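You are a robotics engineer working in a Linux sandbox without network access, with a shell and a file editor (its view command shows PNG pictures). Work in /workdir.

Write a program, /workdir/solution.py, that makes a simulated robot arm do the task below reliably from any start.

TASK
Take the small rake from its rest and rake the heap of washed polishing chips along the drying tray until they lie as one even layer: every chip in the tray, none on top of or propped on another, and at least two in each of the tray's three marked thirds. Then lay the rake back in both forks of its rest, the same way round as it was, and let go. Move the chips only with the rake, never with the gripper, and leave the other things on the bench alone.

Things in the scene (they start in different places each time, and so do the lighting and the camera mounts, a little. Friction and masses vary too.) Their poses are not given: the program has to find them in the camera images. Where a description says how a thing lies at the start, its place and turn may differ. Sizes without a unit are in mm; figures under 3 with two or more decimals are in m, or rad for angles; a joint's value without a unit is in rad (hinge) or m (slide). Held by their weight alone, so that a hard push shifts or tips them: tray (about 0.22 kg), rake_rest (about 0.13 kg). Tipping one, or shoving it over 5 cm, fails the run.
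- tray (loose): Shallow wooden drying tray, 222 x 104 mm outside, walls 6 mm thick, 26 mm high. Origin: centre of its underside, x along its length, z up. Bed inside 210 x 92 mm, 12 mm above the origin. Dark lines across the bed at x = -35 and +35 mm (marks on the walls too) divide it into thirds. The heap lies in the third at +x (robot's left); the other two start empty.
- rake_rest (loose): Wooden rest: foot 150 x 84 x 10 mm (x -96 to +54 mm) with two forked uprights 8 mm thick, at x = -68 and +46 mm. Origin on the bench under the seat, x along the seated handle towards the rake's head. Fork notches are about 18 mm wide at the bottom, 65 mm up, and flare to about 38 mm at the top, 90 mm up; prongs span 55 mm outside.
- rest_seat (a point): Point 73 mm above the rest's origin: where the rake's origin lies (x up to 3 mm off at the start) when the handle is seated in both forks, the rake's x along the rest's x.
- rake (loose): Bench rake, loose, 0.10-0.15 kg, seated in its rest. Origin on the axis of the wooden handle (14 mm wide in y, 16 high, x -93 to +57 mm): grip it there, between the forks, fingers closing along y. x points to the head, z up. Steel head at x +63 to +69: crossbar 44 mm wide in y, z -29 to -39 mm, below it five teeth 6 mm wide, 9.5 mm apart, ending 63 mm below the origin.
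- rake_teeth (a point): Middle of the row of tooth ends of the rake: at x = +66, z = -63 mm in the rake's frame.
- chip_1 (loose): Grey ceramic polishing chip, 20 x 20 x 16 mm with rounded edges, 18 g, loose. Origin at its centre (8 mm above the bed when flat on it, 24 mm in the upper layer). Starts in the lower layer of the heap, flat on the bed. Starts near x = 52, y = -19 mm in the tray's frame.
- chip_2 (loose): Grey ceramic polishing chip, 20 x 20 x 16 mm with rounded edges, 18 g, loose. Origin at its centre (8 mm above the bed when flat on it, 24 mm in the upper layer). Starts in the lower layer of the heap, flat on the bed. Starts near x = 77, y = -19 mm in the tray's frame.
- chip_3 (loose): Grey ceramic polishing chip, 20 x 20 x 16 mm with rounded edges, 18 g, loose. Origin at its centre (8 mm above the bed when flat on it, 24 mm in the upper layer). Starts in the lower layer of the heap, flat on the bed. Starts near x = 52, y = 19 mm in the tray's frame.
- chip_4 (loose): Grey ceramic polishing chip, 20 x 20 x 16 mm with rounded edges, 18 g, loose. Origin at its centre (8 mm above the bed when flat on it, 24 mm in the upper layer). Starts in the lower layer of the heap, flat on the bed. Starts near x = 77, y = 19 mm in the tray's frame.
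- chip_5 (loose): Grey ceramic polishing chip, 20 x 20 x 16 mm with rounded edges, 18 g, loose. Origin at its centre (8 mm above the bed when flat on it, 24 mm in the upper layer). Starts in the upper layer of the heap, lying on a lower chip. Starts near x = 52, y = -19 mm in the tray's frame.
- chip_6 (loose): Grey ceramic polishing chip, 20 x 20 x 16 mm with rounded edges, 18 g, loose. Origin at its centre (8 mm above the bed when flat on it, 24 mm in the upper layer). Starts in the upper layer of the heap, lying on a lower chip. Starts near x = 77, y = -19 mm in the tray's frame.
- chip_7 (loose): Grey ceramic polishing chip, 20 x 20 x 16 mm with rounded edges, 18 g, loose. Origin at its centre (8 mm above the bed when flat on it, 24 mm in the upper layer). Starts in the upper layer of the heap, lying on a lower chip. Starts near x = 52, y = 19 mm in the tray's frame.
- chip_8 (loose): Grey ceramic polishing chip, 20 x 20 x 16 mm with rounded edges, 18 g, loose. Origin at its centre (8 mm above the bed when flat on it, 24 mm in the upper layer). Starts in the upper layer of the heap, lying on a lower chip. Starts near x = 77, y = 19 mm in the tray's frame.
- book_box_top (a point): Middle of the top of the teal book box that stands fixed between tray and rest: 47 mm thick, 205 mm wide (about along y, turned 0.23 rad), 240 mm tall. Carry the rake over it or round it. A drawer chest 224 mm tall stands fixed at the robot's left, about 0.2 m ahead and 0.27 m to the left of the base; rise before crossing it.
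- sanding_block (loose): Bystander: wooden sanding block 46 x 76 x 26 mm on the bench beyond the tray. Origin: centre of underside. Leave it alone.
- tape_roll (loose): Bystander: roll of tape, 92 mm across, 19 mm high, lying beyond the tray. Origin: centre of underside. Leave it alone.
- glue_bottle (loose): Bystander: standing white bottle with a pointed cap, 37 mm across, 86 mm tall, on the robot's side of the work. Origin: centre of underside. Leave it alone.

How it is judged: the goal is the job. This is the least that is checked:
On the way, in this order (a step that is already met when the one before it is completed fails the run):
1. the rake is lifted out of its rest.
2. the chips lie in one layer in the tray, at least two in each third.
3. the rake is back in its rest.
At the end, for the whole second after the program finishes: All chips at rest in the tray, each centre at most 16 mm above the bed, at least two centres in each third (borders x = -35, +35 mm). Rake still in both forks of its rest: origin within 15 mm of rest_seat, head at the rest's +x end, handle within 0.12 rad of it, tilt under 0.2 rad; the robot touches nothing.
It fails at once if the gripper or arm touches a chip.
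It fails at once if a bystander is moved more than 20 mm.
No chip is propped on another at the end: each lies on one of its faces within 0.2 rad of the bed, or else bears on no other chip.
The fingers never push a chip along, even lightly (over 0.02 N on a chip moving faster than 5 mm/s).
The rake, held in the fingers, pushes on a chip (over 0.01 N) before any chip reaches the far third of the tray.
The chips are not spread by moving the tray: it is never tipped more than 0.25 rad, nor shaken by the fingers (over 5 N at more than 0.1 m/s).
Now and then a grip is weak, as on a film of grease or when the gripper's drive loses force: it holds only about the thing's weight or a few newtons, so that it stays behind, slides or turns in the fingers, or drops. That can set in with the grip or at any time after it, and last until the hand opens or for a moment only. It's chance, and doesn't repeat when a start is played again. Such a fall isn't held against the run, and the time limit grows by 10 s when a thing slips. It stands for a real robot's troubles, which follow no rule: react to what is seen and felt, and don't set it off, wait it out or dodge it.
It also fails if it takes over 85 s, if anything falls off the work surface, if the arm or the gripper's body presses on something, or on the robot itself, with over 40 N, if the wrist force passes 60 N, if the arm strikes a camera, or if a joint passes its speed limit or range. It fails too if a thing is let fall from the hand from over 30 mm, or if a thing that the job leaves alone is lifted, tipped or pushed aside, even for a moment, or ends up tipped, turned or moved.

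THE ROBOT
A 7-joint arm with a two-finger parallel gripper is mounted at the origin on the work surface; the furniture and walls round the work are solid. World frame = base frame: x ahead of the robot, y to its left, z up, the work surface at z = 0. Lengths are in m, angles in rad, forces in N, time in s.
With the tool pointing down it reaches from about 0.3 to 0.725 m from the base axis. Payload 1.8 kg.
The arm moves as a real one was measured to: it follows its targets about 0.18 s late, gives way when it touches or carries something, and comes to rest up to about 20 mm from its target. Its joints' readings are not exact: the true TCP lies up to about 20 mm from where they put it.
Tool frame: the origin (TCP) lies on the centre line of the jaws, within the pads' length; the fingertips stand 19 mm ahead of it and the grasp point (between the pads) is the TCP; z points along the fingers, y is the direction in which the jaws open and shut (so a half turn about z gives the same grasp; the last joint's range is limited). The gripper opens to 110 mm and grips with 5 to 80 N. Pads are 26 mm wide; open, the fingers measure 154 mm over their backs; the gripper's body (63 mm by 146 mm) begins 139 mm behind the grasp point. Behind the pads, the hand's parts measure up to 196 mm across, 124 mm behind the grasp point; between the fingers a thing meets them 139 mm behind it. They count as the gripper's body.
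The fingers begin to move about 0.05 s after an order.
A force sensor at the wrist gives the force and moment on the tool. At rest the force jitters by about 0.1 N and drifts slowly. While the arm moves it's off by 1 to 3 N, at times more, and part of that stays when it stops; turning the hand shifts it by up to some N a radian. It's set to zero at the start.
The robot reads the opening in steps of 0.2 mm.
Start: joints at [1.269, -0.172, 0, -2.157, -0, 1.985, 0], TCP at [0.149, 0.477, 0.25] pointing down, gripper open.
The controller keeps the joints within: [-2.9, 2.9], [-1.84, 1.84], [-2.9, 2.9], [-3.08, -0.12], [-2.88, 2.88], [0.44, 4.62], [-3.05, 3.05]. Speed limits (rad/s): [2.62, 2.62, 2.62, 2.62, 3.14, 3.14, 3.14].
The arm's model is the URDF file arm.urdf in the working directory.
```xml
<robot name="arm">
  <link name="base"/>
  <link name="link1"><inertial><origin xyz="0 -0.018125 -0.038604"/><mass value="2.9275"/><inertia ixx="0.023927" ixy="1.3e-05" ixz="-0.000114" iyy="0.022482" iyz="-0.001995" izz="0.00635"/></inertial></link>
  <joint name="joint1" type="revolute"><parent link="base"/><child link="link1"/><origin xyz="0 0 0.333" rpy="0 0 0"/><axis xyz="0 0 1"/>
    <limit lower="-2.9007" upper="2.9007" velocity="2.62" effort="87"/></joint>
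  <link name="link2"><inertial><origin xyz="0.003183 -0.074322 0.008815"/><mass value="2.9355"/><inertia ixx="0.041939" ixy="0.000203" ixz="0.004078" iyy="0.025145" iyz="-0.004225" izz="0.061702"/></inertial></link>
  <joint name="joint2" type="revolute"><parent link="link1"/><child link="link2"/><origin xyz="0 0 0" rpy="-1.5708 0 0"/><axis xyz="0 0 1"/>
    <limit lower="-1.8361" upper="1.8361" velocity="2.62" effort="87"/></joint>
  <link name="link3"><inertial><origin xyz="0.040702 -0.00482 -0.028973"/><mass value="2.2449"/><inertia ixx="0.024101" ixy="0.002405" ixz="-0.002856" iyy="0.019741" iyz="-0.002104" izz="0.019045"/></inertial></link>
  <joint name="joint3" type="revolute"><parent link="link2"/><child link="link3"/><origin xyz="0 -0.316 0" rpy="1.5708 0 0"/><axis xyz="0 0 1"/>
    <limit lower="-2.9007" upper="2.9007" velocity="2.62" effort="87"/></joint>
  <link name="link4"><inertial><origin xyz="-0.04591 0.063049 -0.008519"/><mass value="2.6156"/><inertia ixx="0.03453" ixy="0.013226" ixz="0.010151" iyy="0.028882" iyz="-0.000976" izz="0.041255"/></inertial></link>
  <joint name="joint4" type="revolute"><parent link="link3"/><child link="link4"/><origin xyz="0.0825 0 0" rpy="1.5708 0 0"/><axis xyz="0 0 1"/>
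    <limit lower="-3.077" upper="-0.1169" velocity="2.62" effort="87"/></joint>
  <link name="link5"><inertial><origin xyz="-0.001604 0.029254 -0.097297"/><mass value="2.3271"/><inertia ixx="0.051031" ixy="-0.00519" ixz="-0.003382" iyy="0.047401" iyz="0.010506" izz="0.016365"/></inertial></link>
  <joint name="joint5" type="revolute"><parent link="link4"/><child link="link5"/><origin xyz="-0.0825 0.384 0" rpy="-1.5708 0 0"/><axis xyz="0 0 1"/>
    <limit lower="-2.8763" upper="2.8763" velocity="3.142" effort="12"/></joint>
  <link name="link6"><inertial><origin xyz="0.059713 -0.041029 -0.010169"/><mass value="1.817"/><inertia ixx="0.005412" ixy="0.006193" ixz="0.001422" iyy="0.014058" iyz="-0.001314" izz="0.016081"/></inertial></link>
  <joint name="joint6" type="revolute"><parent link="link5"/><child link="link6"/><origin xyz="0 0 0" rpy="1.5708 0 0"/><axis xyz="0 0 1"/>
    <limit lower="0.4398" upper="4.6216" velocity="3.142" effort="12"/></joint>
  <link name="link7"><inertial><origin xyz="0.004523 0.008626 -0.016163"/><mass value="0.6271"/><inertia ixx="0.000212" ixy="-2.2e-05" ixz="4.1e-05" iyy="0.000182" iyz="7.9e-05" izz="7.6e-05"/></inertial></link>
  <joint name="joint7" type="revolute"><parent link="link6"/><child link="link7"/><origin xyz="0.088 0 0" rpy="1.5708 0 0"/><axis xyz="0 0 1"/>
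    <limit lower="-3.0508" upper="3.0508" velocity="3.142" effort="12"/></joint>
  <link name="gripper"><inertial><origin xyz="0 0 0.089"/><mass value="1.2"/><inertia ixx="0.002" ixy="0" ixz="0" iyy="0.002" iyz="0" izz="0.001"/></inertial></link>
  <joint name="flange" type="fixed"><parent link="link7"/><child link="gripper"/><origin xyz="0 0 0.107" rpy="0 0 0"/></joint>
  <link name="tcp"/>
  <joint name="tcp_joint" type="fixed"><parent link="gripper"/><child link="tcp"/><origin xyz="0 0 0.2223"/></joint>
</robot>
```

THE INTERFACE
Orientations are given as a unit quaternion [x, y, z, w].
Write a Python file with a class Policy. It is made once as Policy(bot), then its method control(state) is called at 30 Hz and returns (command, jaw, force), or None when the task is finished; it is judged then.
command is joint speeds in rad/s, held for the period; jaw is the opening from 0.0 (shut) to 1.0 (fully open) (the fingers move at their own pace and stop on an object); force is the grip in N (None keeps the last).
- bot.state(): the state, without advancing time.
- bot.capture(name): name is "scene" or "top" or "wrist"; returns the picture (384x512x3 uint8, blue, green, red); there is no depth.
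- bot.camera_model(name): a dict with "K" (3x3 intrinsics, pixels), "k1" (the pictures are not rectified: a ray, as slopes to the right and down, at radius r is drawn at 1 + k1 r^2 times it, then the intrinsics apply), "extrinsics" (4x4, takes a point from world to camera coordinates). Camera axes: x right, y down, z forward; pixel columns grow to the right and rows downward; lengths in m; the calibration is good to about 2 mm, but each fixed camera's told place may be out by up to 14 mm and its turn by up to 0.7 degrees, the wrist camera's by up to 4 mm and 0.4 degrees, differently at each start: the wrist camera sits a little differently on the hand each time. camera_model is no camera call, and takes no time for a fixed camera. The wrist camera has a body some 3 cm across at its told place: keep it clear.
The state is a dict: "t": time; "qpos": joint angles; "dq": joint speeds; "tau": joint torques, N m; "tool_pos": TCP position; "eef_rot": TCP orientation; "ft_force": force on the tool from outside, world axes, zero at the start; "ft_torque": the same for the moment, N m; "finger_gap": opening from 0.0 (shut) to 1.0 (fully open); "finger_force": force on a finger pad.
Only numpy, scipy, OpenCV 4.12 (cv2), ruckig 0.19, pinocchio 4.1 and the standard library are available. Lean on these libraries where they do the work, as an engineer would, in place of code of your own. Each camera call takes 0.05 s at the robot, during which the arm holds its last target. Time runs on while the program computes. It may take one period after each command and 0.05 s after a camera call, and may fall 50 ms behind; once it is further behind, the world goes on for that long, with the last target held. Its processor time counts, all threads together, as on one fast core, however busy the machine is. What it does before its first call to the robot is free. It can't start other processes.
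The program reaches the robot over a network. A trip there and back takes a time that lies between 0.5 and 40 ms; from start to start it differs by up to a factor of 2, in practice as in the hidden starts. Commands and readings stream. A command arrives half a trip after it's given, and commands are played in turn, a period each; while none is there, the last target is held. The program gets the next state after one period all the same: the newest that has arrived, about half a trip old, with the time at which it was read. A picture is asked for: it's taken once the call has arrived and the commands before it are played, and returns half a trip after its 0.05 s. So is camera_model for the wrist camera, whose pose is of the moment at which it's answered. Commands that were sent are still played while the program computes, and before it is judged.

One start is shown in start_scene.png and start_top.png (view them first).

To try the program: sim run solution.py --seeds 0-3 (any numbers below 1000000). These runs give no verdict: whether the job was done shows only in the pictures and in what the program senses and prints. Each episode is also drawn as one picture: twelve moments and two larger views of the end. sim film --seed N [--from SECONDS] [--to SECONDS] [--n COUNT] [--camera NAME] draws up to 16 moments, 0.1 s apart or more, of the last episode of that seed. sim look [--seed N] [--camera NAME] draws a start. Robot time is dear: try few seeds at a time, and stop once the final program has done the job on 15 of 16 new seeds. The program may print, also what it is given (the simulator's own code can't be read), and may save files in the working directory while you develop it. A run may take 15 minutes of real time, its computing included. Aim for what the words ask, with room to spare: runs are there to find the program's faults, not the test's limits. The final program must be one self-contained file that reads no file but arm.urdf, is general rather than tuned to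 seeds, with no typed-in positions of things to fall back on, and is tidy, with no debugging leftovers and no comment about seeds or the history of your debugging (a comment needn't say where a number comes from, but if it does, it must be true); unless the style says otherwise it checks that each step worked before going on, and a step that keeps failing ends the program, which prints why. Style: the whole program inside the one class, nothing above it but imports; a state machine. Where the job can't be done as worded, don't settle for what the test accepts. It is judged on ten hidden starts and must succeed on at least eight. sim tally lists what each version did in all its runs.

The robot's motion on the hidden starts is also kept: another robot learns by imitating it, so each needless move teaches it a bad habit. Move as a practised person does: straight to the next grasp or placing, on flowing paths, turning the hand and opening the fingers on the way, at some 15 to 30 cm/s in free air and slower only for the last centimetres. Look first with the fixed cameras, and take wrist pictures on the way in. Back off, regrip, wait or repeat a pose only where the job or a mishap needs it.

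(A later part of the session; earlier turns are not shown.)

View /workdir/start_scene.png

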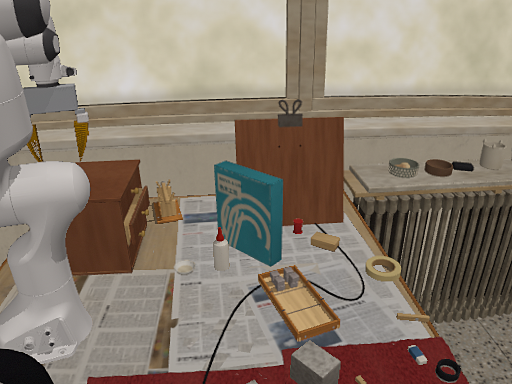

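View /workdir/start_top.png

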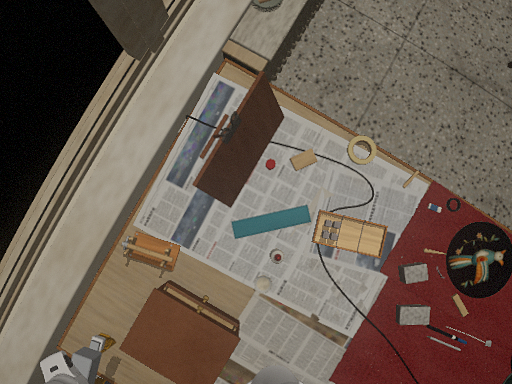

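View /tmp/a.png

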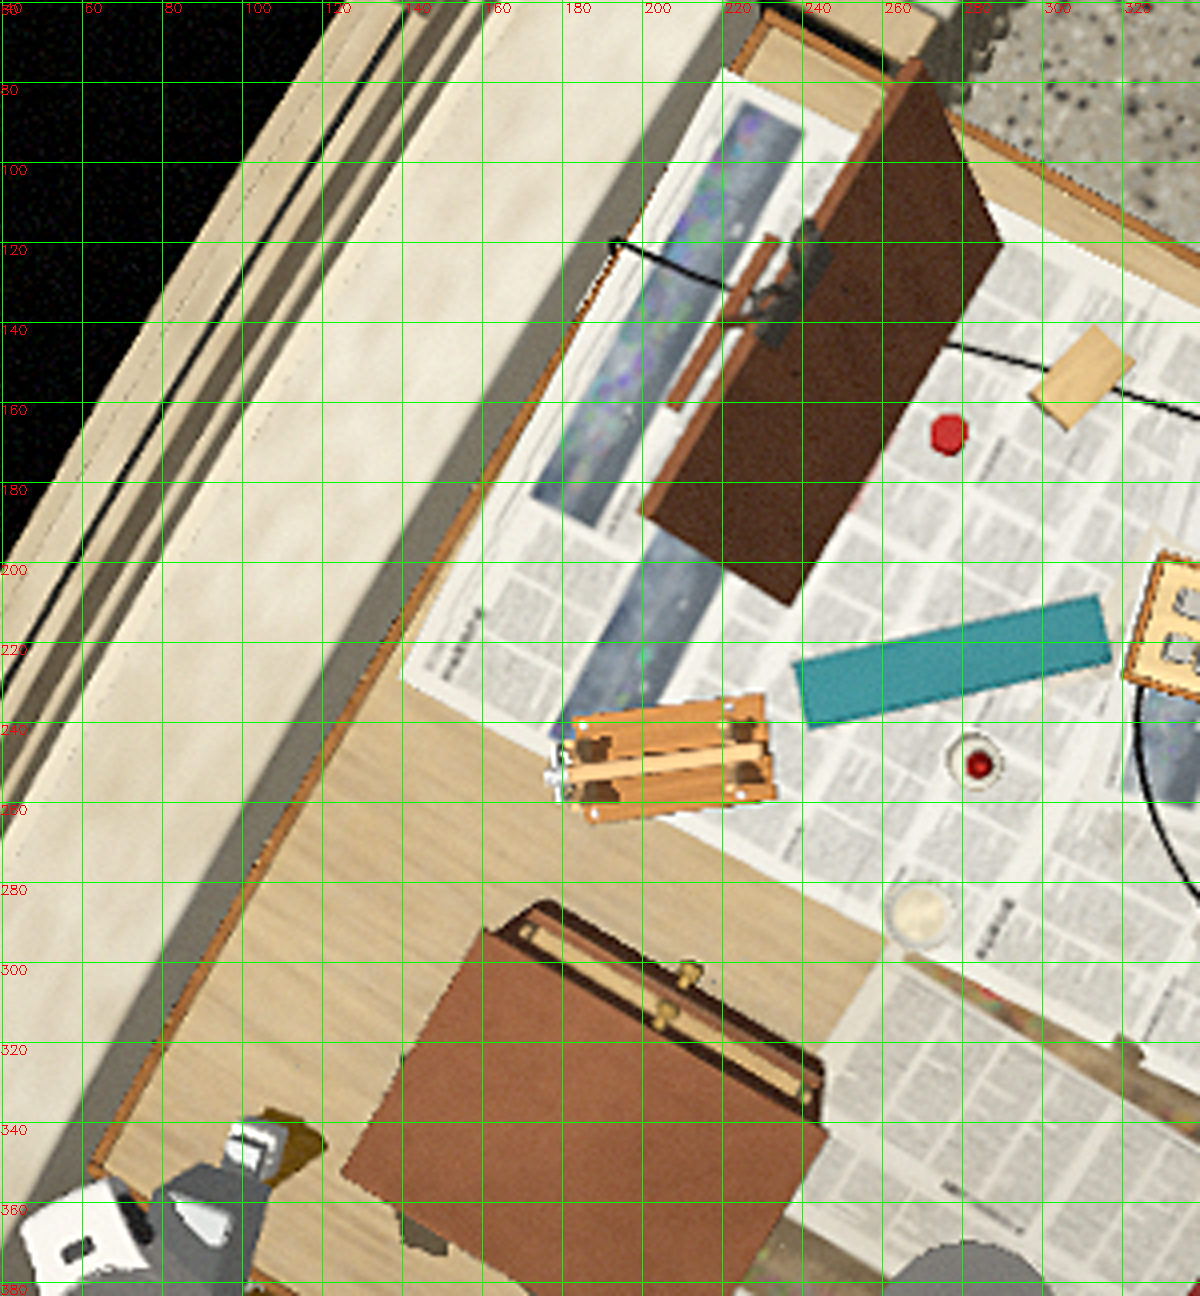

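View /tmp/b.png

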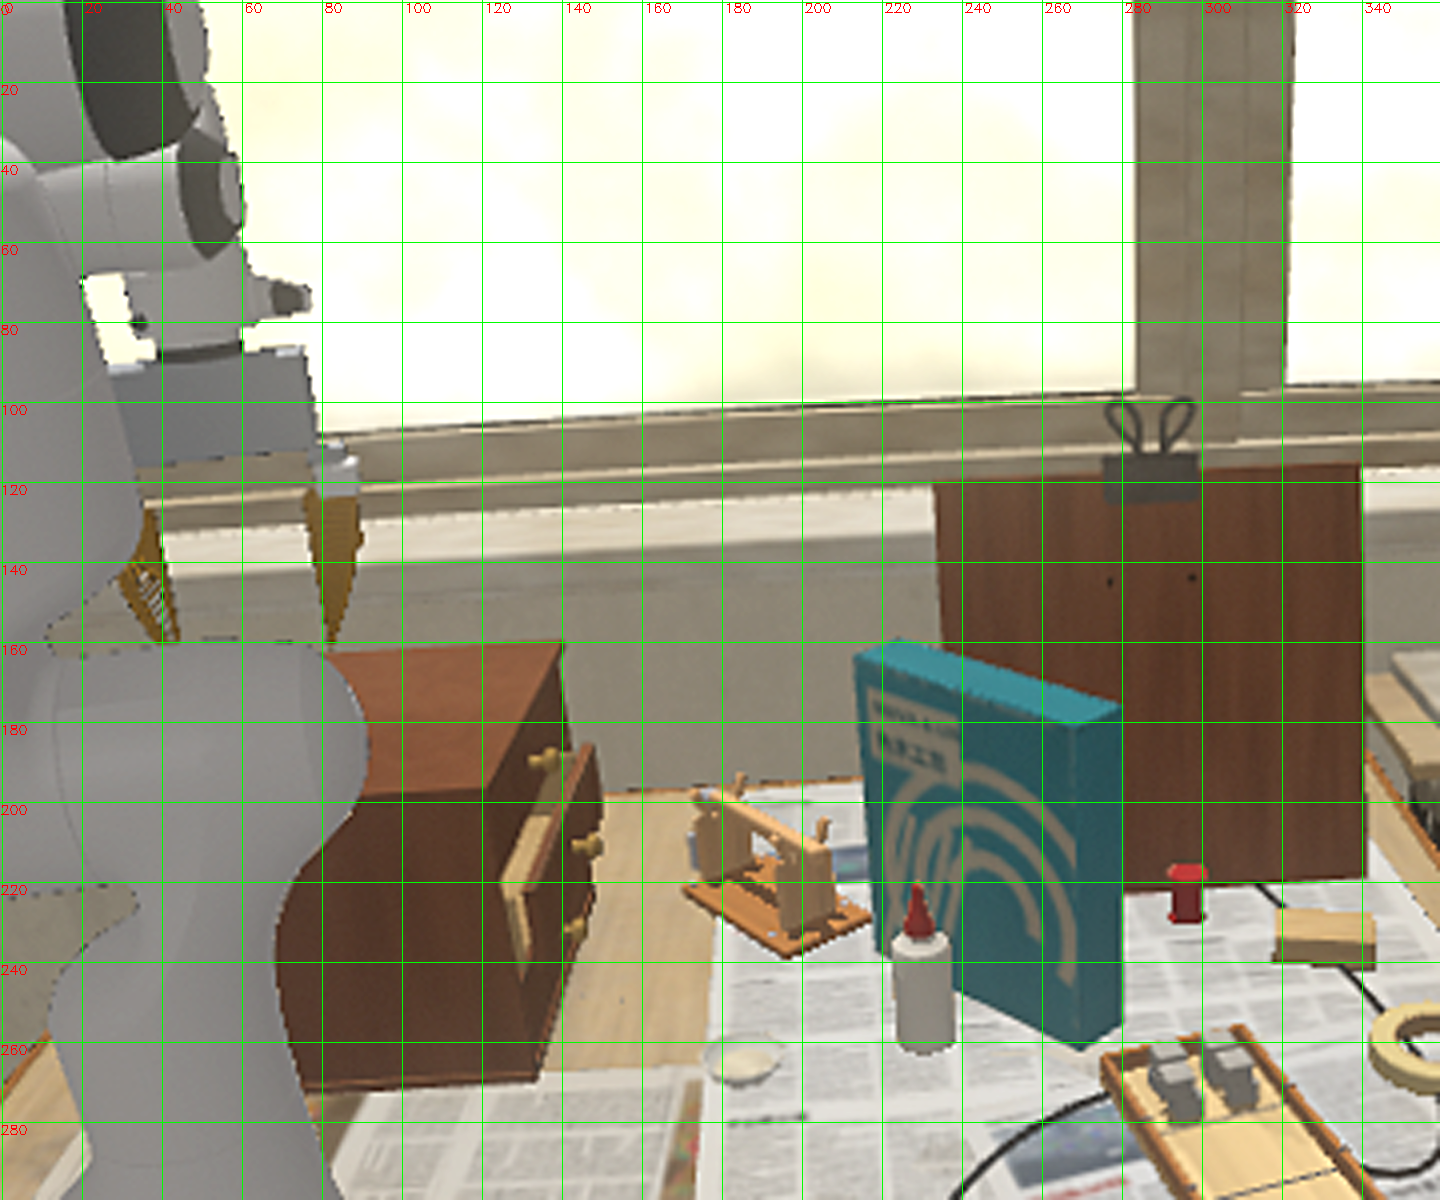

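```bash
cd /workdir; cat > dev/t.py <<'E'
import pickle,numpy as np
from scipy.optimize import least_squares
d=pickle.load(open('dev/p0_0.pkl','rb'))
def proj(P,m):
    c=P@m['extrinsics'][:3,:3].T+m['extrinsics'][:3,3]; s=c[...,:2]/c[...,2:]
    s=s*(1+m['k1']*(s**2).sum(-1,keepdims=True)); return s*m['K'][0,0]+m['K'][:2,2]
for n,a,b in [('chestL',(160,291),(140,159.5)),('chestR',(246,342),(120,196.5)),('drawerL',(174,286),(147,185)),('drawerR',(244,329),(133,221)),('boardtopL',(200,187),(232.5,120)),('boardtopR',(268,74),(339,115)),('boardbotR',(290,120),(341,218.5)),('box',(317,225),(268,181)),('box',(241,241),(213,163))]:
    r=least_squares(lambda P:np.r_[proj(P,d['top'][1])-a,proj(P,d['scene'][1])-b],[.5,0,0]);print(n,r.x.round(3),r.fun.round(1))
print(least_squares(lambda P:proj(np.r_[P,0],d['top'][1])-(237,211),[.5,0]).x)
E
python dev/t.py
```

```text
chestL [0.353 0.34  0.235] [-0.5  1.3  1.6  0.1]
chestR [0.217 0.114 0.231] [-0.6  1.8  1.7  0.1]
drawerL [0.356 0.316 0.156] [-0.6  1.5  1.8  0.1]
drawerR [0.237 0.12  0.153] [-0.3  0.8  0.8  0. ]
boardtopL [0.621 0.222 0.332] [-0.4  0.6  0.9 -0.1]
boardtopR [0.907 0.053 0.33 ] [ 0.3 -0.3 -0.5  0.1]
boardbotR [ 0.861 -0.023  0.008] [-0.2  0.2  0.3 -0.1]
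box [ 0.53  -0.074  0.248] [ 0.2 -0.2 -0.3  0. ]
box [0.488 0.124 0.25 ] [-0.2  0.4  0.5 -0. ]
[0.57481083 0.14386577]
```

```bash
cd /workdir; cat > dev/probe1.py <<'E'
import numpy as np, pickle, os, pinocchio as pin
class Policy:
    def __init__(s,bot):
        s.bot=bot; s.m=pin.buildModelFromUrdf('arm.urdf'); s.d=s.m.createData(); s.f=s.m.getFrameId('tcp')
        s.st=bot.state(); s.qt=np.array([1.269,-0.172,0,-2.157,0,1.985,0]); s.log=[]; s.pics=[]; s.jaw=1.; s.g=s.run()
        s.x=np.array([.149,.477,.25,1.269])
    def ik(s,x,q):
        c,n=np.cos(x[3]),np.sin(x[3]); R=np.array([[c,n,0],[n,-c,0],[0,0,-1]]); q=q.copy()
        for _ in range(3):
            pin.framesForwardKinematics(s.m,s.d,q); T=s.d.oMf[s.f]
            e=np.r_[x[:3]-T.translation,pin.log3(R@T.rotation.T)]
            J=pin.computeFrameJacobian(s.m,s.d,q,s.f,pin.LOCAL_WORLD_ALIGNED); k=[0,1,3,4,5,6]
            q[k]+=np.linalg.solve(J[:,k],e)
        return q
    def move(s,x,T,hold=0,shots=()):
        x0=s.x.copy(); n=int(T*30)
        for i in range(1,n+1+int(hold*30)):
            u=min(i/n,1); s.x=x0+(np.array(x)-x0)*(3*u*u-2*u**3)
            q=s.ik(s.x,s.qt); v=(q-s.qt)*30; s.qt=q; yield v
            if i in shots: s.snap()
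    def snap(s,n='wrist'):
        a=s.bot.state(); im=s.bot.capture(n); b=s.bot.state(); m=s.bot.camera_model(n); c=s.bot.state(); s.pics.append((n,im,m,a,b,c))
    def run(s):
        s.snap('top'); s.snap()
        yield from s.move([.149,.477,.3,1.4],.6)
        s.jaw=.4
        yield from s.move([.45,.27,.3,1.7],1.8,.8,(35,)); s.snap()
        yield from s.move([.45,.27,.16,1.7],1.,1.,(15,)); s.snap(); s.snap('scene')
        s.jaw=.13
        yield from s.move([.45,.27,.33,1.7],1.)
        yield from s.move([.56,-.2,.33,1.4],2.2,.5); s.snap()
        yield from s.move([.56,-.2,.12,1.4],1.2,1.); s.snap(); s.snap('scene'); s.snap('top')
        yield from s.move([.56,-.3,.12,1.4],1.5,1.); s.snap()
        yield from s.move([.565,-.3,.115,1.4],.5,1.)
    def control(s,st):
        s.st=st; v=next(s.g,None); s.log.append((st,s.qt.copy(),s.x.copy()))
        if v is None: pickle.dump((s.log,s.pics),open('dev/p1.pkl','wb')); return None
        return v,s.jaw,40
E
sim run dev/probe1.py --seeds 0-0
cat > dev/a1.py <<'E'
import pickle,numpy as np,cv2
from scipy.spatial.transform import Rotation as R
np.set_printoptions(precision=4,suppress=True,linewidth=200)
log,pics=pickle.load(open('dev/p1.pkl','rb'))
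for st,qt,x in log[::5]: print('%.3f'%st['t'],x[:3],((st['tool_pos']-x[:3])*1e3).round(1),((st['qpos']-qt)*1e3).round(1),st['ft_force'].round(1),round(st['finger_gap'],3))
for n,im,m,a,b,c in pics:
    if n=='wrist':
        T=np.eye(4);T[:3,:3]=R.from_quat(c['eef_rot']).as_matrix();T[:3,3]=c['tool_pos'];H=np.linalg.inv(m['extrinsics']@T)
        print(a['t'],b['t'],c['t'],H[:3,3],R.from_matrix(H[:3,:3]).as_rotvec())
ims=[p[1] for p in pics][2:]; ims+=[ims[0]*0]*(9-len(ims))
cv2.imwrite('/tmp/a.png',np.vstack([np.hstack(ims[i:i+3]) for i in (0,3,6)]))
E
python dev/a1.py
```

View /tmp/a.png

```text
seed 0: ran (17.04 s)
  peaks (forces smoothed over 0.04 s; joint_speed as a share of its limit): {'wrist_N': 1.58, 'joint_speed': 0.28}
seed 0 drawn, picture: /workdir/pics/film_2_0.png
1 run
0.000 [0.149  0.477  0.2504] [-0.7 -0.5 -2.9] [ 1.   4.7  0.  -1.2  0.   0.8  2.1] [0. 0. 0.] 0.999
0.275 [0.149 0.477 0.263] [ -0.7  -0.5 -15.4] [  1.   11.9  -0.  -26.1   0.   32.7  34.9] [-0. -0.  0.] 0.999
0.442 [0.149  0.477  0.2832] [ -0.2   0.8 -33.5] [  1.   20.8  -0.  -63.9   0.   82.4  73.4] [-0.1 -0.3 -0.8] 0.999
0.608 [0.149  0.477  0.2983] [  0.3   2.5 -34.6] [  1.   22.   -0.  -65.2   0.   85.6  70.2] [-0.7  0.3 -0.6] 0.999
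0.775 [0.1517 0.4752 0.3   ] [ -2.1   5.4 -16. ] [  7.2  15.2  -0.  -25.8   0.   44.5  42.6] [-1.2  0.4  1.2] 0.985
0.942 [0.1669 0.4647 0.3   ] [-16.8  15.9  -6.3] [42.  22.5 -0.   5.5  0.  26.  73.6] [-1.1 -0.1  0.5] 0.494
1.108 [0.1929 0.4468 0.3   ] [-33.7  29.   -6.1] [ 84.8  42.9  -0.   27.8   0.   19.8 125.3] [-1.5  0.9 -0.3] 0.403
1.275 [0.227  0.4233 0.3   ] [-42.7  39.9  -6.6] [114.2  56.3  -0.6  40.7   0.   16.7 165.9] [-1.7  0.8  0.1] 0.4
1.442 [0.2663 0.3963 0.3   ] [-46.5  45.   -6.6] [132.7  49.4  -3.4  33.4   0.   15.8 191.9] [-0.7 -0.3 -0.2] 0.4
1.608 [0.3079 0.3678 0.3   ] [-48.   45.7  -5.9] [141.4  27.6  -5.9  12.6   0.   15.7 204.3] [-0.8  1.6  0.6] 0.4
1.775 [0.3488 0.3396 0.3   ] [-47.5  43.3  -5.5] [138.8   0.9  -7.1 -13.4   0.   15.9 202. ] [-1.1  1.2 -0.8] 0.4
1.992 [0.3864 0.3137 0.3   ] [-36.7  25.7  -5.6] [ 96.2 -31.6  -8.1 -47.2   0.   17.  145.4] [ 0.7 -0.7  0.1] 0.4
2.158 [0.4176 0.2923 0.3   ] [-42.   23.2  -5.5] [ 97.  -58.8  -9.4 -76.4   0.   19.2 146. ] [-1.8  0.2 -0.5] 0.4
2.325 [0.4397 0.2771 0.3   ] [-36.3  18.4  -5. ] [ 79.  -62.2  -9.4 -80.6   0.   21.9 116.9] [-0.9  0.7  0.5] 0.4
2.492 [0.4497 0.2702 0.3   ] [-20.    7.8  -5.6] [ 42.4 -42.1  -9.4 -61.5   0.   23.6  66.4] [-1.1 -0.5 -0.6] 0.4
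2.658 [0.45 0.27 0.3 ] [-4.3 -1.4 -6.9] [ 11.2 -15.3  -9.4 -35.4   0.   23.6  22.1] [-0.1 -0.6 -0.1] 0.4
2.825 [0.45 0.27 0.3 ] [-0.5 -1.7 -7.5] [  6.7  -5.1  -9.2 -25.6   0.   23.6  12.8] [-1.2  0.3 -0.2] 0.4
2.992 [0.45 0.27 0.3 ] [-0.1 -1.4 -7.1] [  6.7  -4.7  -9.2 -24.3   0.   23.6  11.8] [-1.1 -0.  -0.1] 0.4
3.158 [0.45 0.27 0.3 ] [ 0.1 -1.4 -6.9] [  6.7  -4.7  -9.2 -23.9   0.   23.6  11.5] [-1.   0.  -0.3] 0.4
3.325 [0.45 0.27 0.3 ] [ 0.1 -1.4 -6.9] [  6.7  -4.7  -9.2 -23.9   0.   23.6  11.5] [-1.   0.  -0.1] 0.4
3.550 [0.45   0.27   0.2896] [ 0.1 -1.4  3.5] [ 6.7 -7.3 -9.2 -0.3  0.  -2.6 11.5] [-1.   0.  -0.1] 0.4
3.717 [0.45   0.27   0.2637] [-0.4 -1.6 27.2] [  6.7 -14.1  -9.2  53.9   0.  -67.9  11.5] [-1.1  0.1  0.9] 0.4
3.883 [0.45 0.27 0.23] [-1.2 -2.1 44.5] [   6.7  -23.4   -9.2   91.     0.  -123.3   11.5] [-0.6 -0.   1.1] 0.4
4.100 [0.45   0.27   0.1963] [-1.3 -2.2 36.6] [   6.7  -22.7   -9.2   74.3    0.  -113.9   11.4] [-0.9 -0.4 -0.3] 0.4
4.267 [0.45   0.27   0.1704] [-1.2 -2.1 32.9] [   6.7  -26.    -9.2   62.2    0.  -105.5   11.4] [-0.8 -0.6  0.3] 0.4
4.433 [0.45 0.27 0.16] [-2.  -2.6 15. ] [  6.7 -11.3  -9.2  32.    0.  -61.8  11.4] [-1.6  0.3 -0.7] 0.4
4.600 [0.45 0.27 0.16] [-3.3 -3.5 -3.1] [  6.7  10.3  -9.2   9.4   0.  -22.4  11.4] [-1.   0.3 -1.2] 0.4
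4.767 [0.45 0.27 0.16] [-3.1 -3.4 -5.9] [  6.7  14.6  -9.2   7.1   0.  -16.1  11.4] [-1.4 -0.1  0.1] 0.4
4.933 [0.45 0.27 0.16] [-2.7 -3.1 -5.8] [  6.7  14.6  -9.2   7.1   0.  -14.7  11.4] [-1.2  0.2 -0.2] 0.4
5.100 [0.45 0.27 0.16] [-2.7 -3.1 -5.8] [  6.7  14.6  -9.2   7.1   0.  -14.6  11.4] [-1.3  0.1 -0.2] 0.4
5.267 [0.45 0.27 0.16] [-2.7 -3.1 -5.8] [  6.7  14.6  -9.2   7.1   0.  -14.6  11.4] [-1.2  0.  -0. ] 0.4
5.433 [0.45 0.27 0.16] [-2.7 -3.1 -5.8] [  6.7  14.6  -9.2   7.1   0.  -14.6  11.4] [-1.3  0.1 -0.1] 0.4
5.708 [0.45   0.27   0.1726] [ -2.7  -3.1 -18.3] [ 6.7 30.1 -9.2 -9.1  0.  17.1 11.4] [-1.2  0.  -0. ] 0.23
5.875 [0.45   0.27   0.2041] [ -0.9  -2.  -46.8] [  6.7  60.4  -9.2 -51.6   0.   96.2  11.3] [-1.1 -0.4 -1. ] 0.133
6.042 [0.45  0.27  0.245] [  2.5   0.1 -67.5] [  6.7  72.5  -9.2 -93.1   0.  158.4  11.2] [-0.6 -0.1 -1.2] 0.13
6.208 [0.45   0.27   0.2859] [  3.7   0.8 -68.3] [   6.7   53.9   -9.2 -114.7    0.   164.4   11.2] [-1.7 -0.5 -0.2] 0.13
6.375 [0.45   0.27   0.3174] [  3.4   0.6 -53.1] [   6.7   22.6   -9.2 -111.     0.   136.    11.2] [-0.7 -0.1  0.2] 0.13
6.542 [0.45 0.27 0.33] [  2.7   0.2 -27.1] [  6.7   1.3  -9.2 -69.6   0.   79.2  11.2] [-2.  -0.7  1.1] 0.13
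6.708 [0.4518 0.2623 0.33  ] [ 1.3  8.1 -6.6] [ 21.1   3.7  -9.2 -15.5   0.   31.5  20.7] [-0.3  0.4  1.6] 0.13
6.875 [0.4568 0.2409 0.33  ] [-3.5 27.9 -4.4] [59.  22.2 -9.2 10.9  0.  21.6 45.9] [-1.7  1.   0.2] 0.13
7.042 [0.4645 0.2082 0.33  ] [-5.4 47.1 -5.1] [95.2 45.1 -9.2 35.   0.  15.2 70.5] [-1.6  0.8  0.5] 0.13
7.208 [0.4742 0.1667 0.33  ] [-3.6 59.4 -6.6] [119.   58.8  -9.2  46.6   0.   13.3  86.9] [-1.3  1.3  0.2] 0.13
7.375 [0.4854 0.1188 0.33  ] [-3.4 66.1 -6.9] [135.3  51.6  -9.2  37.9   0.   12.8  98.4] [-0.5  0.8 -0. ] 0.13
7.542 [0.4975 0.067  0.33  ] [-4.9 69.5 -6. ] [145.5  28.5  -9.2  15.1   0.   13.2 105.5] [-0.7  1.1 -0.4] 0.13
7.708 [0.51   0.0137 0.33  ] [-7.1 70.2 -5.5] [147.5  -1.5  -9.2 -15.7   0.   14.8 106. ] [-1.   1.3 -0.4] 0.13
7.875 [ 0.5222 -0.0387  0.33  ] [-13.2  67.8  -5.7] [140.1 -42.6  -9.2 -61.    0.   18.7  99.3] [-0.5  1.   0.8] 0.13
8.042 [ 0.5337 -0.0875  0.33  ] [-19.3  63.7  -5.6] [ 125.4  -81.4   -9.2 -105.8    0.    25.6   87. ] [-1.2  0.2 -0.4] 0.13
8.208 [ 0.5437 -0.1305  0.33  ] [-19.6  57.6  -5.3] [ 106.5  -99.3   -9.2 -129.8    0.    35.9   72.3] [-2.2  0.7  0.7] 0.13
8.375 [ 0.5519 -0.1652  0.33  ] [-16.   47.8  -6. ] [  84.4  -98.2   -9.2 -135.8    0.    47.8   56.5] [-1.  -1.3  0.1] 0.13
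8.542 [ 0.5574 -0.1891  0.33  ] [-11.4  34.2  -7.2] [  59.9  -82.    -9.2 -123.     0.    53.4   40.6] [-0.2 -0.3 -0.3] 0.13
8.708 [ 0.5599 -0.1997  0.33  ] [-6.9 17.4 -7.8] [ 33.4 -52.3  -9.2 -89.    0.   47.4  24.9] [-0.3 -1.3  0.8] 0.13
8.875 [ 0.56 -0.2   0.33] [-2.2  2.7 -8.1] [ 12.2 -20.8  -9.2 -49.4   0.   37.7  13.1] [-0.4 -0.7 -0.5] 0.13
9.042 [ 0.56 -0.2   0.33] [ 0.  0. -8.] [  9.1  -9.4  -9.  -34.3   0.   32.6  11.7] [-0.5 -0.   0.1] 0.13
9.208 [ 0.56 -0.2   0.33] [ 0.1 -0.  -7.2] [  9.1  -8.8  -9.  -31.3   0.   30.   11.7] [-0.7 -0.3  0. ] 0.13
9.425 [ 0.56   -0.2     0.3228] [ 0.1 -0.   0.3] [  9.   -7.8  -9.  -10.8   0.   10.6  11.7] [-0.6  0.1  0.2] 0.13
9.592 [ 0.56   -0.2     0.2972] [ 0.   0.  24.6] [  9.1  -5.6  -9.   54.1   0.  -54.6  11.7] [-0.  -0.1  1.5] 0.13
9.758 [ 0.56   -0.2     0.2594] [-1.9  0.7 47.9] [   9.1   -8.    -9.   113.8    0.  -130.    11.7] [-0.2  0.1  1.7] 0.13
9.925 [ 0.56   -0.2     0.2163] [-0.4  0.2 57. ] [   9.1  -18.7   -9.   124.9    0.  -154.7   11.7] [-0.6  0.5  0.4] 0.13
10.092 [ 0.56   -0.2     0.1744] [-0.1 -0.  53.5] [   9.1  -29.5   -9.   104.8    0.  -149.1   11.7] [0.3 0.2 0.4] 0.13
10.258 [ 0.56   -0.2     0.1407] [-1.4  0.4 42. ] [   9.1  -33.3   -9.    72.2    0.  -123.5   11.7] [-1.5  0.3 -1.1] 0.13
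10.425 [ 0.56   -0.2     0.1219] [-3.2  0.9 23.1] [  9.1 -21.2  -9.   39.1   0.  -80.9  11.7] [-0.2  0.3 -0.5] 0.13
10.592 [ 0.56 -0.2   0.12] [-4.6  1.3  0.3] [  9.1   5.   -9.   13.5   0.  -31.7  11.7] [-0.4  0.3 -0.8] 0.13
10.758 [ 0.56 -0.2   0.12] [-4.9  1.4 -6.8] [  9.1  15.   -9.    8.1   0.  -18.   11.7] [-0.5 -0.  -0.2] 0.13
10.925 [ 0.56 -0.2   0.12] [-4.1  1.2 -6.6] [  9.1  15.   -9.    8.1   0.  -15.6  11.7] [-0.4  0.2  0.2] 0.13
11.092 [ 0.56 -0.2   0.12] [-4.1  1.1 -6.6] [  9.   15.   -9.    8.1   0.  -15.3  11.7] [-0.4  0.3  0.3] 0.13
11.258 [ 0.56 -0.2   0.12] [-4.   1.1 -6.6] [  9.   15.   -9.    8.1   0.  -15.3  11.7] [-0.5  0.1  0.2] 0.13
11.425 [ 0.56 -0.2   0.12] [-4.   1.1 -6.6] [  9.1  15.   -9.    8.1   0.  -15.3  11.7] [-0.4  0.2  0.2] 0.13
11.750 [ 0.56   -0.2013  0.12  ] [-4.   2.4 -6.6] [ 11.1  13.8  -9.    6.4   0.  -14.8  13.7] [-0.4  0.1  0.2] 0.13
11.917 [ 0.56   -0.2084  0.12  ] [-4.   9.5 -6.6] [ 22.2   7.1  -9.   -3.2   0.  -11.8  24.8] [-0.3  0.2  0.3] 0.13
12.083 [ 0.56   -0.2202  0.12  ] [-4.5 19.4 -6.5] [ 37.3  -4.7  -9.  -20.    0.   -6.1  38.7] [-0.1  0.8 -0.1] 0.13
12.250 [ 0.56   -0.2352  0.12  ] [-6.1 25.3 -5.1] [ 45.  -20.3  -9.  -39.6   0.    1.   46.2] [-0.4  1.3  0.1] 0.13
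12.417 [ 0.56   -0.2517  0.12  ] [-7.1 26.9 -2.7] [ 45.8 -34.9  -9.  -55.9   0.    9.6  47.8] [-1.3  1.1  0.1] 0.13
12.583 [ 0.56  -0.268  0.12 ] [-6.7 26.1 -2. ] [ 43.8 -40.8  -9.  -64.6   0.   18.8  46.5] [-0.4  0.7 -0. ] 0.13
12.750 [ 0.56   -0.2825  0.12  ] [-5.5 23.6 -2.9] [ 39.9 -39.6  -9.  -66.9   0.   27.7  42.9] [-1.1  0.   0.6] 0.13
12.917 [ 0.56   -0.2935  0.12  ] [-3.9 18.7 -3.8] [ 33.3 -34.1  -9.  -63.1   0.   35.   36.5] [-0.4 -0.4 -0.2] 0.13
13.083 [ 0.56   -0.2994  0.12  ] [-2.7 11.8 -4.4] [ 24.  -25.   -9.  -52.2   0.   36.8  27.4] [0.3 0.1 0.4] 0.13
13.250 [ 0.56 -0.3   0.12] [-2.2  4.4 -4.7] [ 14.  -13.9  -9.  -36.4   0.   32.3  17.5] [-0.5 -0.2 -0. ] 0.13
13.417 [ 0.56 -0.3   0.12] [-1.5  2.2 -4.8] [ 11.5  -8.8  -9.  -29.2   0.   30.   14.8] [-0.6  0.3  0.1] 0.13
13.583 [ 0.56 -0.3   0.12] [-1.4  2.1 -4.8] [ 11.5  -8.2  -9.  -28.1   0.   29.3  14.7] [-0.8  0.1  0.1] 0.13
13.750 [ 0.56 -0.3   0.12] [-1.4  2.1 -4.8] [ 11.5  -8.2  -9.  -28.    0.   29.1  14.7] [-0.9  0.1  0.1] 0.13
13.917 [ 0.56 -0.3   0.12] [-1.4  2.1 -4.8] [ 11.5  -8.2  -9.  -28.    0.   29.1  14.7] [-0.8  0.2  0.1] 0.13
14.083 [ 0.56 -0.3   0.12] [-1.4  2.2 -4.8] [ 11.5  -8.2  -9.  -28.    0.   29.   14.7] [-0.8  0.3  0.2] 0.13
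14.308 [ 0.5605 -0.3     0.1195] [-1.9  2.2 -4.2] [ 11.1 -10.2  -9.  -29.5   0.   28.6  14.3] [-0.8  0.2  0.1] 0.13
14.475 [ 0.5627 -0.3     0.1173] [-4.1  2.1 -2.1] [  9.5 -18.3  -9.  -35.8   0.   26.8  12.6] [-0.8  0.2  0.2] 0.13
14.642 [ 0.5648 -0.3     0.1152] [-5.5  1.8 -1.1] [  8.  -21.9  -9.  -38.5   0.   25.2  11.2] [-0.7 -0.  -0. ] 0.13
14.808 [ 0.565 -0.3    0.115] [-4.5  1.3 -3.1] [  7.8 -14.9  -8.8 -33.1   0.   25.   11. ] [-0.3  0.3  0.2] 0.13
14.975 [ 0.565 -0.3    0.115] [-3.6  1.1 -4.7] [  7.8  -9.2  -8.5 -28.7   0.   25.   11. ] [-0.4  0.2 -0.1] 0.13
15.142 [ 0.565 -0.3    0.115] [-3.2  0.9 -4.9] [  7.8  -8.1  -8.4 -27.3   0.   25.   11. ] [-0.7  0.2  0.1] 0.13
15.308 [ 0.565 -0.3    0.115] [-3.   0.8 -4.6] [  7.8  -8.1  -8.4 -26.8   0.   25.   11. ] [-0.6  0.   0.2] 0.13
15.475 [ 0.565 -0.3    0.115] [-3.   0.8 -4.6] [  7.8  -8.1  -8.4 -26.7   0.   25.   11. ] [-0.5  0.   0. ] 0.13
15.642 [ 0.565 -0.3    0.115] [-3.   0.8 -4.6] [  7.8  -8.1  -8.4 -26.7   0.   25.   11. ] [-0.5 -0.   0.1] 0.13
0.05 0.1 0.1083 [ 0.0787  0.0057 -0.2026] [-0.1877 -0.1876  1.5629]
1.875 1.925 1.925 [ 0.0787  0.0057 -0.2026] [-0.1877 -0.1876  1.5629]
3.3583 3.4083 3.4167 [ 0.0787  0.0057 -0.2026] [-0.1877 -0.1876  1.5629]
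3.9167 3.9667 3.9667 [ 0.0787  0.0057 -0.2026] [-0.1877 -0.1876  1.5629]
5.4667 5.5167 5.525 [ 0.0787  0.0057 -0.2026] [-0.1877 -0.1876  1.5629]
9.275 9.325 9.325 [ 0.0787  0.0057 -0.2026] [-0.1877 -0.1876  1.5629]
11.525 11.5833 11.5833 [ 0.0787  0.0057 -0.2026] [-0.1877 -0.1876  1.5629]
14.1833 14.2333 14.2417 [ 0.0787  0.0057 -0.2026] [-0.1877 -0.1876  1.5629]
```

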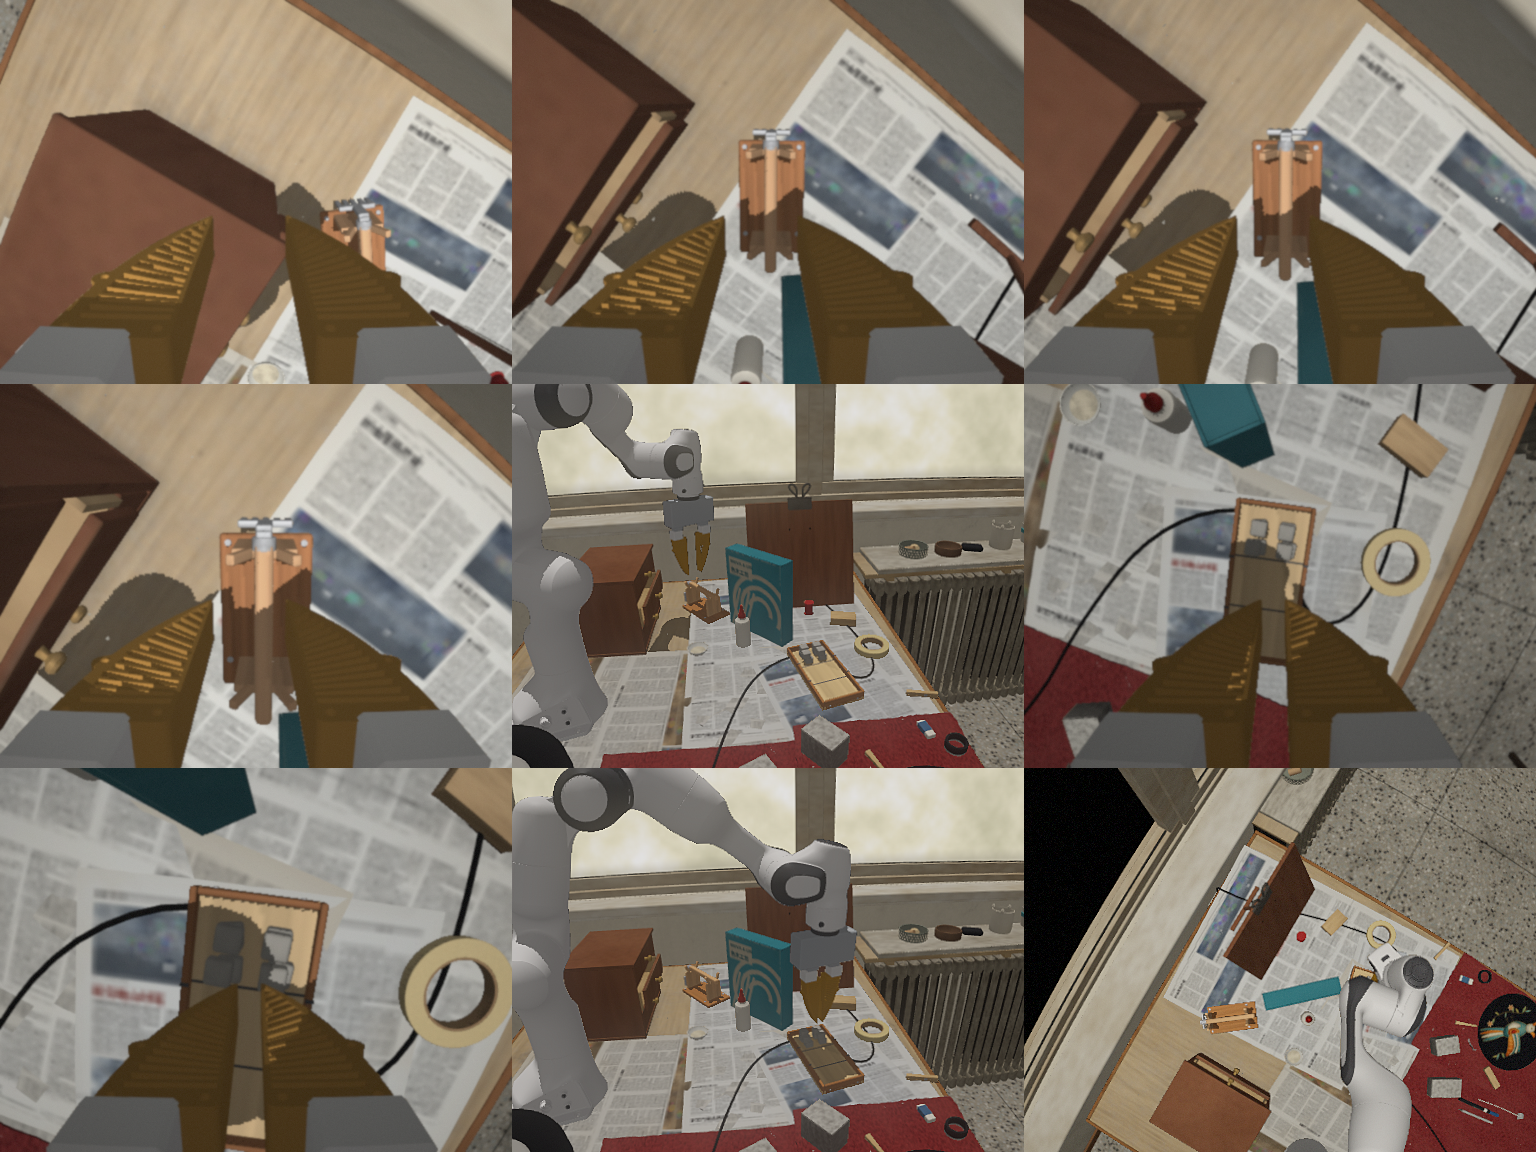

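```bash
cd /workdir; cat > dev/a2.py <<'E'
import pickle,numpy as np,cv2
np.set_printoptions(precision=4,suppress=True,linewidth=200)
log,pics=pickle.load(open('dev/p1.pkl','rb'))
t=np.array([l[0]['t'] for l in log]);q=np.array([l[0]['qpos'] for l in log]);dq=np.array([l[0]['dq'] for l in log]);qt=np.array([l[1] for l in log])
print(t[:8],np.unique(np.diff(t).round(3),return_counts=True))
a=np.gradient(dq,t,axis=0)
for j in (0,1,3,5,6):
  for dl in (0,.03,.06,.09):
    e=np.interp(t-dl-1/30,t,qt[:,j])-q[:,j]; k=(abs(dq[:,j])>.02)&(t>.3)
    A=np.c_[a[:,j],dq[:,j],np.sign(dq[:,j]),t*0+1][k]; c=np.linalg.lstsq(A,e[k])[0]; print(j,dl,c,(A@c-e[k]).std().round(4))
print(q[-20:].std(0),dq[-20:].std(0))
z=lambda im,x,y,w:cv2.resize(im[y:y+w,x:x+w],(800,800),interpolation=cv2.INTER_CUBIC)
cv2.imwrite('/tmp/a.png',np.vstack([np.hstack([z(pics[5][1],155,120,230),z(pics[8][1],170,100,170)]),np.hstack([z(pics[9][1],260,220,120),z(pics[6][1],160,170,80)])]))
E
python dev/a2.py
```

View /tmp/a.png

```text
[0.     0.1417 0.175  0.2083 0.2417 0.275  0.3083 0.3417] (array([0.033, 0.083, 0.092, 0.142, 0.192]), array([445,   3,   2,   2,   1]))
0 0 [ 0.0162  0.1707  0.0067 -0.0067] 0.0031
0 0.03 [ 0.0119  0.1423  0.0066 -0.0066] 0.0025
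0 0.06 [ 0.0082  0.1137  0.0065 -0.0065] 0.0024
0 0.09 [ 0.0051  0.0845  0.0064 -0.0064] 0.0025
1 0 [ 0.0262  0.1917  0.0106 -0.0075] 0.0128
1 0.03 [ 0.0215  0.1715  0.0104 -0.008 ] 0.0127
1 0.06 [ 0.0171  0.149   0.0103 -0.0084] 0.0126
1 0.09 [ 0.013   0.1245  0.0103 -0.0087] 0.0125
3 0 [0.0167 0.176  0.0213 0.0073] 0.0099
3 0.03 [0.0117 0.1524 0.0207 0.0072] 0.0098
3 0.06 [0.0072 0.1273 0.0202 0.0071] 0.0099
3 0.09 [0.0031 0.1007 0.0196 0.0071] 0.0101
5 0 [ 0.0144  0.1696  0.025  -0.0037] 0.0058
5 0.03 [ 0.0106  0.1453  0.0246 -0.0043] 0.0051
5 0.06 [ 0.007   0.1194  0.0242 -0.0047] 0.0049
5 0.09 [ 0.004   0.0922  0.0239 -0.0051] 0.0047
6 0 [ 0.0142  0.1815  0.0074 -0.0074] 0.0047
6 0.03 [ 0.0099  0.1532  0.0073 -0.0073] 0.004
6 0.06 [ 0.006   0.1245  0.0071 -0.0071] 0.0038
6 0.09 [ 0.0029  0.0952  0.0071 -0.0071] 0.0036
[0.     0.     0.     0.0002 0.     0.     0.    ] [0.0003 0.0003 0.0004 0.0015 0.0002 0.0004 0.0003]
```

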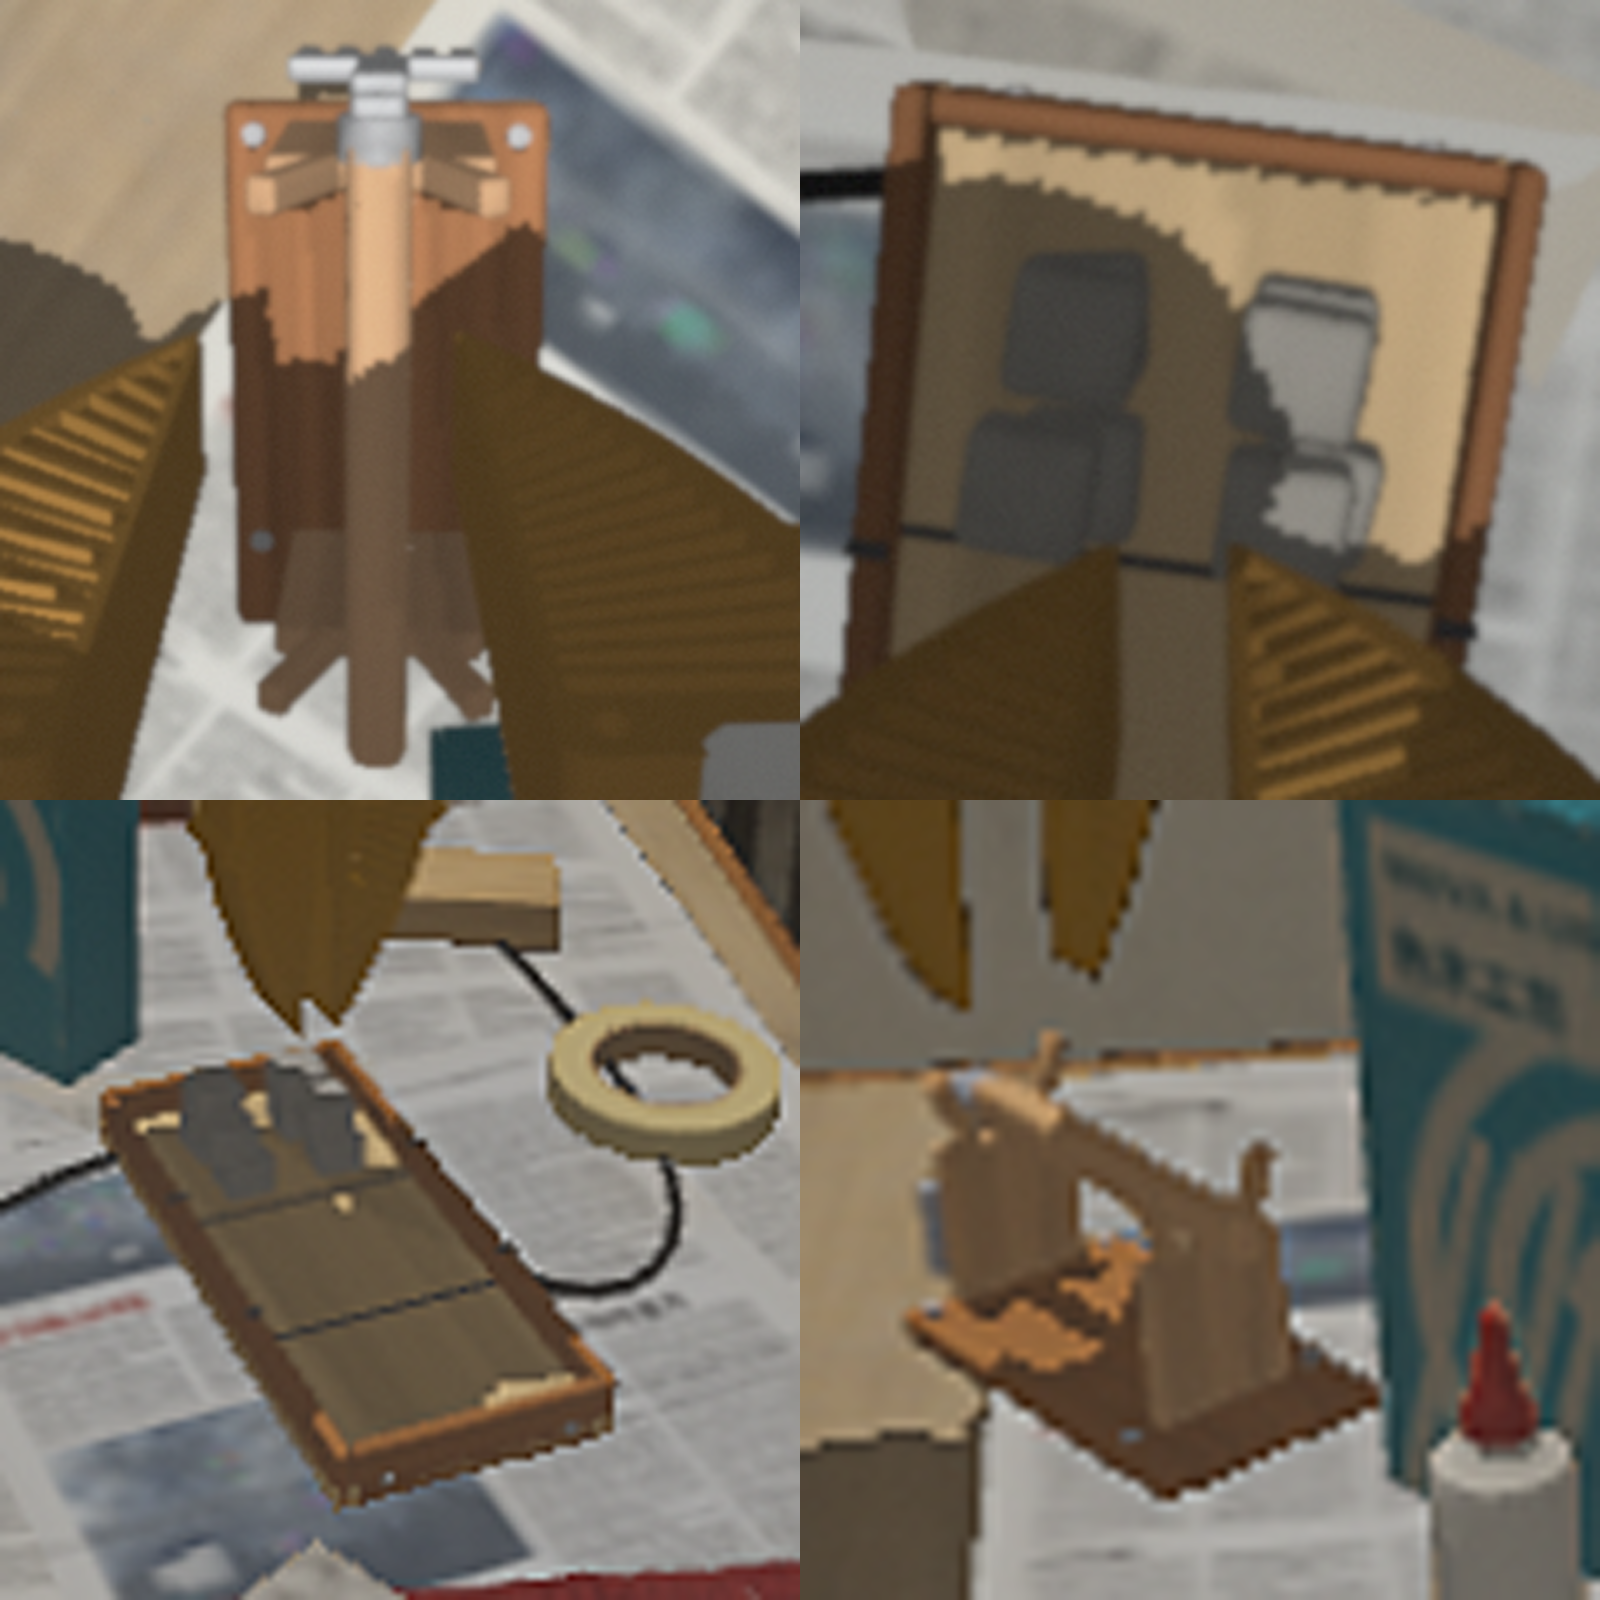

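```bash
cd /workdir; cat > dev/tune.py <<'E'
import numpy as np,itertools
def run(kp,ki,eps,ke,share,d,delay,t2,b):
    dt=1/30;T=np.arange(0,9,dt);sm=lambda u:(lambda u:u*u*(3-2*u))(np.clip(u,0,1))
    ref=.4*sm(T/1.5)-.1*sm((T-2.2)/1)+.02*sm((T-3.6)/.6)-.15*sm((T-4.5)/2.5)+.006*sm((T-7.4)/.4)
    q=v=I=s=m=mv=0;tg=[0];E=[];h=dt/8
    for k in range(1,len(T)):
        e=m-q;E.append(e)
        s=np.clip(s+(ref[k]-ref[k-1]+ke*e*dt)/eps,-1,1); I+=ki*e*dt
        tg.append(ref[k]+share*.02*s+I+kp*e)
        for i in range(8):
            t=T[k-1]+i*h;u=np.interp(t-delay,T[:k+1],tg)-q+b
            vn=v+h*(u-.12*v)/t2; v=np.sign(vn)*max(abs(vn)-h*d/t2,0);q+=v*h
            mv+=h*(np.interp(t-.06,T,ref)-m-.12*mv)/.007;m+=mv*h
    return np.array(E)[55:]*1e3
res=[]
for p in itertools.product((0,.5,1),(1,2,3.5),(.002,.005),(0,1,2),(.8,1)):
    r=[run(*p,d,dl,t2,.008) for d,dl,t2 in((.014,.08,.015),(.02,.06,.007),(.027,.045,.007))]
    res.append((np.mean([np.sqrt((x**2).mean()) for x in r]),p,[round(abs(x).max(),1) for x in r]))
for r in sorted(res)[:12]:print(r)
E
python dev/tune.py
```

```text
(np.float64(3.249559741106427), (0.5, 1, 0.002, 2, 1), [np.float64(13.4), np.float64(1.8), np.float64(8.6)])
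(np.float64(3.3232162673925814), (1, 1, 0.002, 1, 1), [np.float64(12.3), np.float64(2.1), np.float64(7.5)])
(np.float64(3.357973549094302), (1, 2, 0.002, 2, 0.8), [np.float64(8.8), np.float64(5.3), np.float64(12.1)])
(np.float64(3.3950270732220567), (1, 1, 0.002, 2, 0.8), [np.float64(10.4), np.float64(6.4), np.float64(11.9)])
(np.float64(3.4869246953254422), (0.5, 3.5, 0.002, 2, 1), [np.float64(19.5), np.float64(2.0), np.float64(9.0)])
(np.float64(3.5004312238093243), (0.5, 2, 0.002, 2, 1), [np.float64(15.8), np.float64(1.8), np.float64(8.9)])
(np.float64(3.503492000060801), (1, 1, 0.002, 1, 0.8), [np.float64(9.6), np.float64(6.0), np.float64(11.9)])
(np.float64(3.504968064723057), (0.5, 1, 0.002, 1, 1), [np.float64(11.9), np.float64(2.0), np.float64(8.6)])
(np.float64(3.637782871330007), (1, 1, 0.005, 2, 1), [np.float64(12.6), np.float64(5.8), np.float64(7.5)])
(np.float64(3.683734946531066), (1, 1, 0.002, 2, 1), [np.float64(16.9), np.float64(2.1), np.float64(7.5)])
(np.float64(3.729600613176617), (1, 2, 0.002, 1, 0.8), [np.float64(10.2), np.float64(5.0), np.float64(12.1)])
(np.float64(3.738500440500643), (0.5, 2, 0.002, 1, 1), [np.float64(14.1), np.float64(1.8), np.float64(8.9)])
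```

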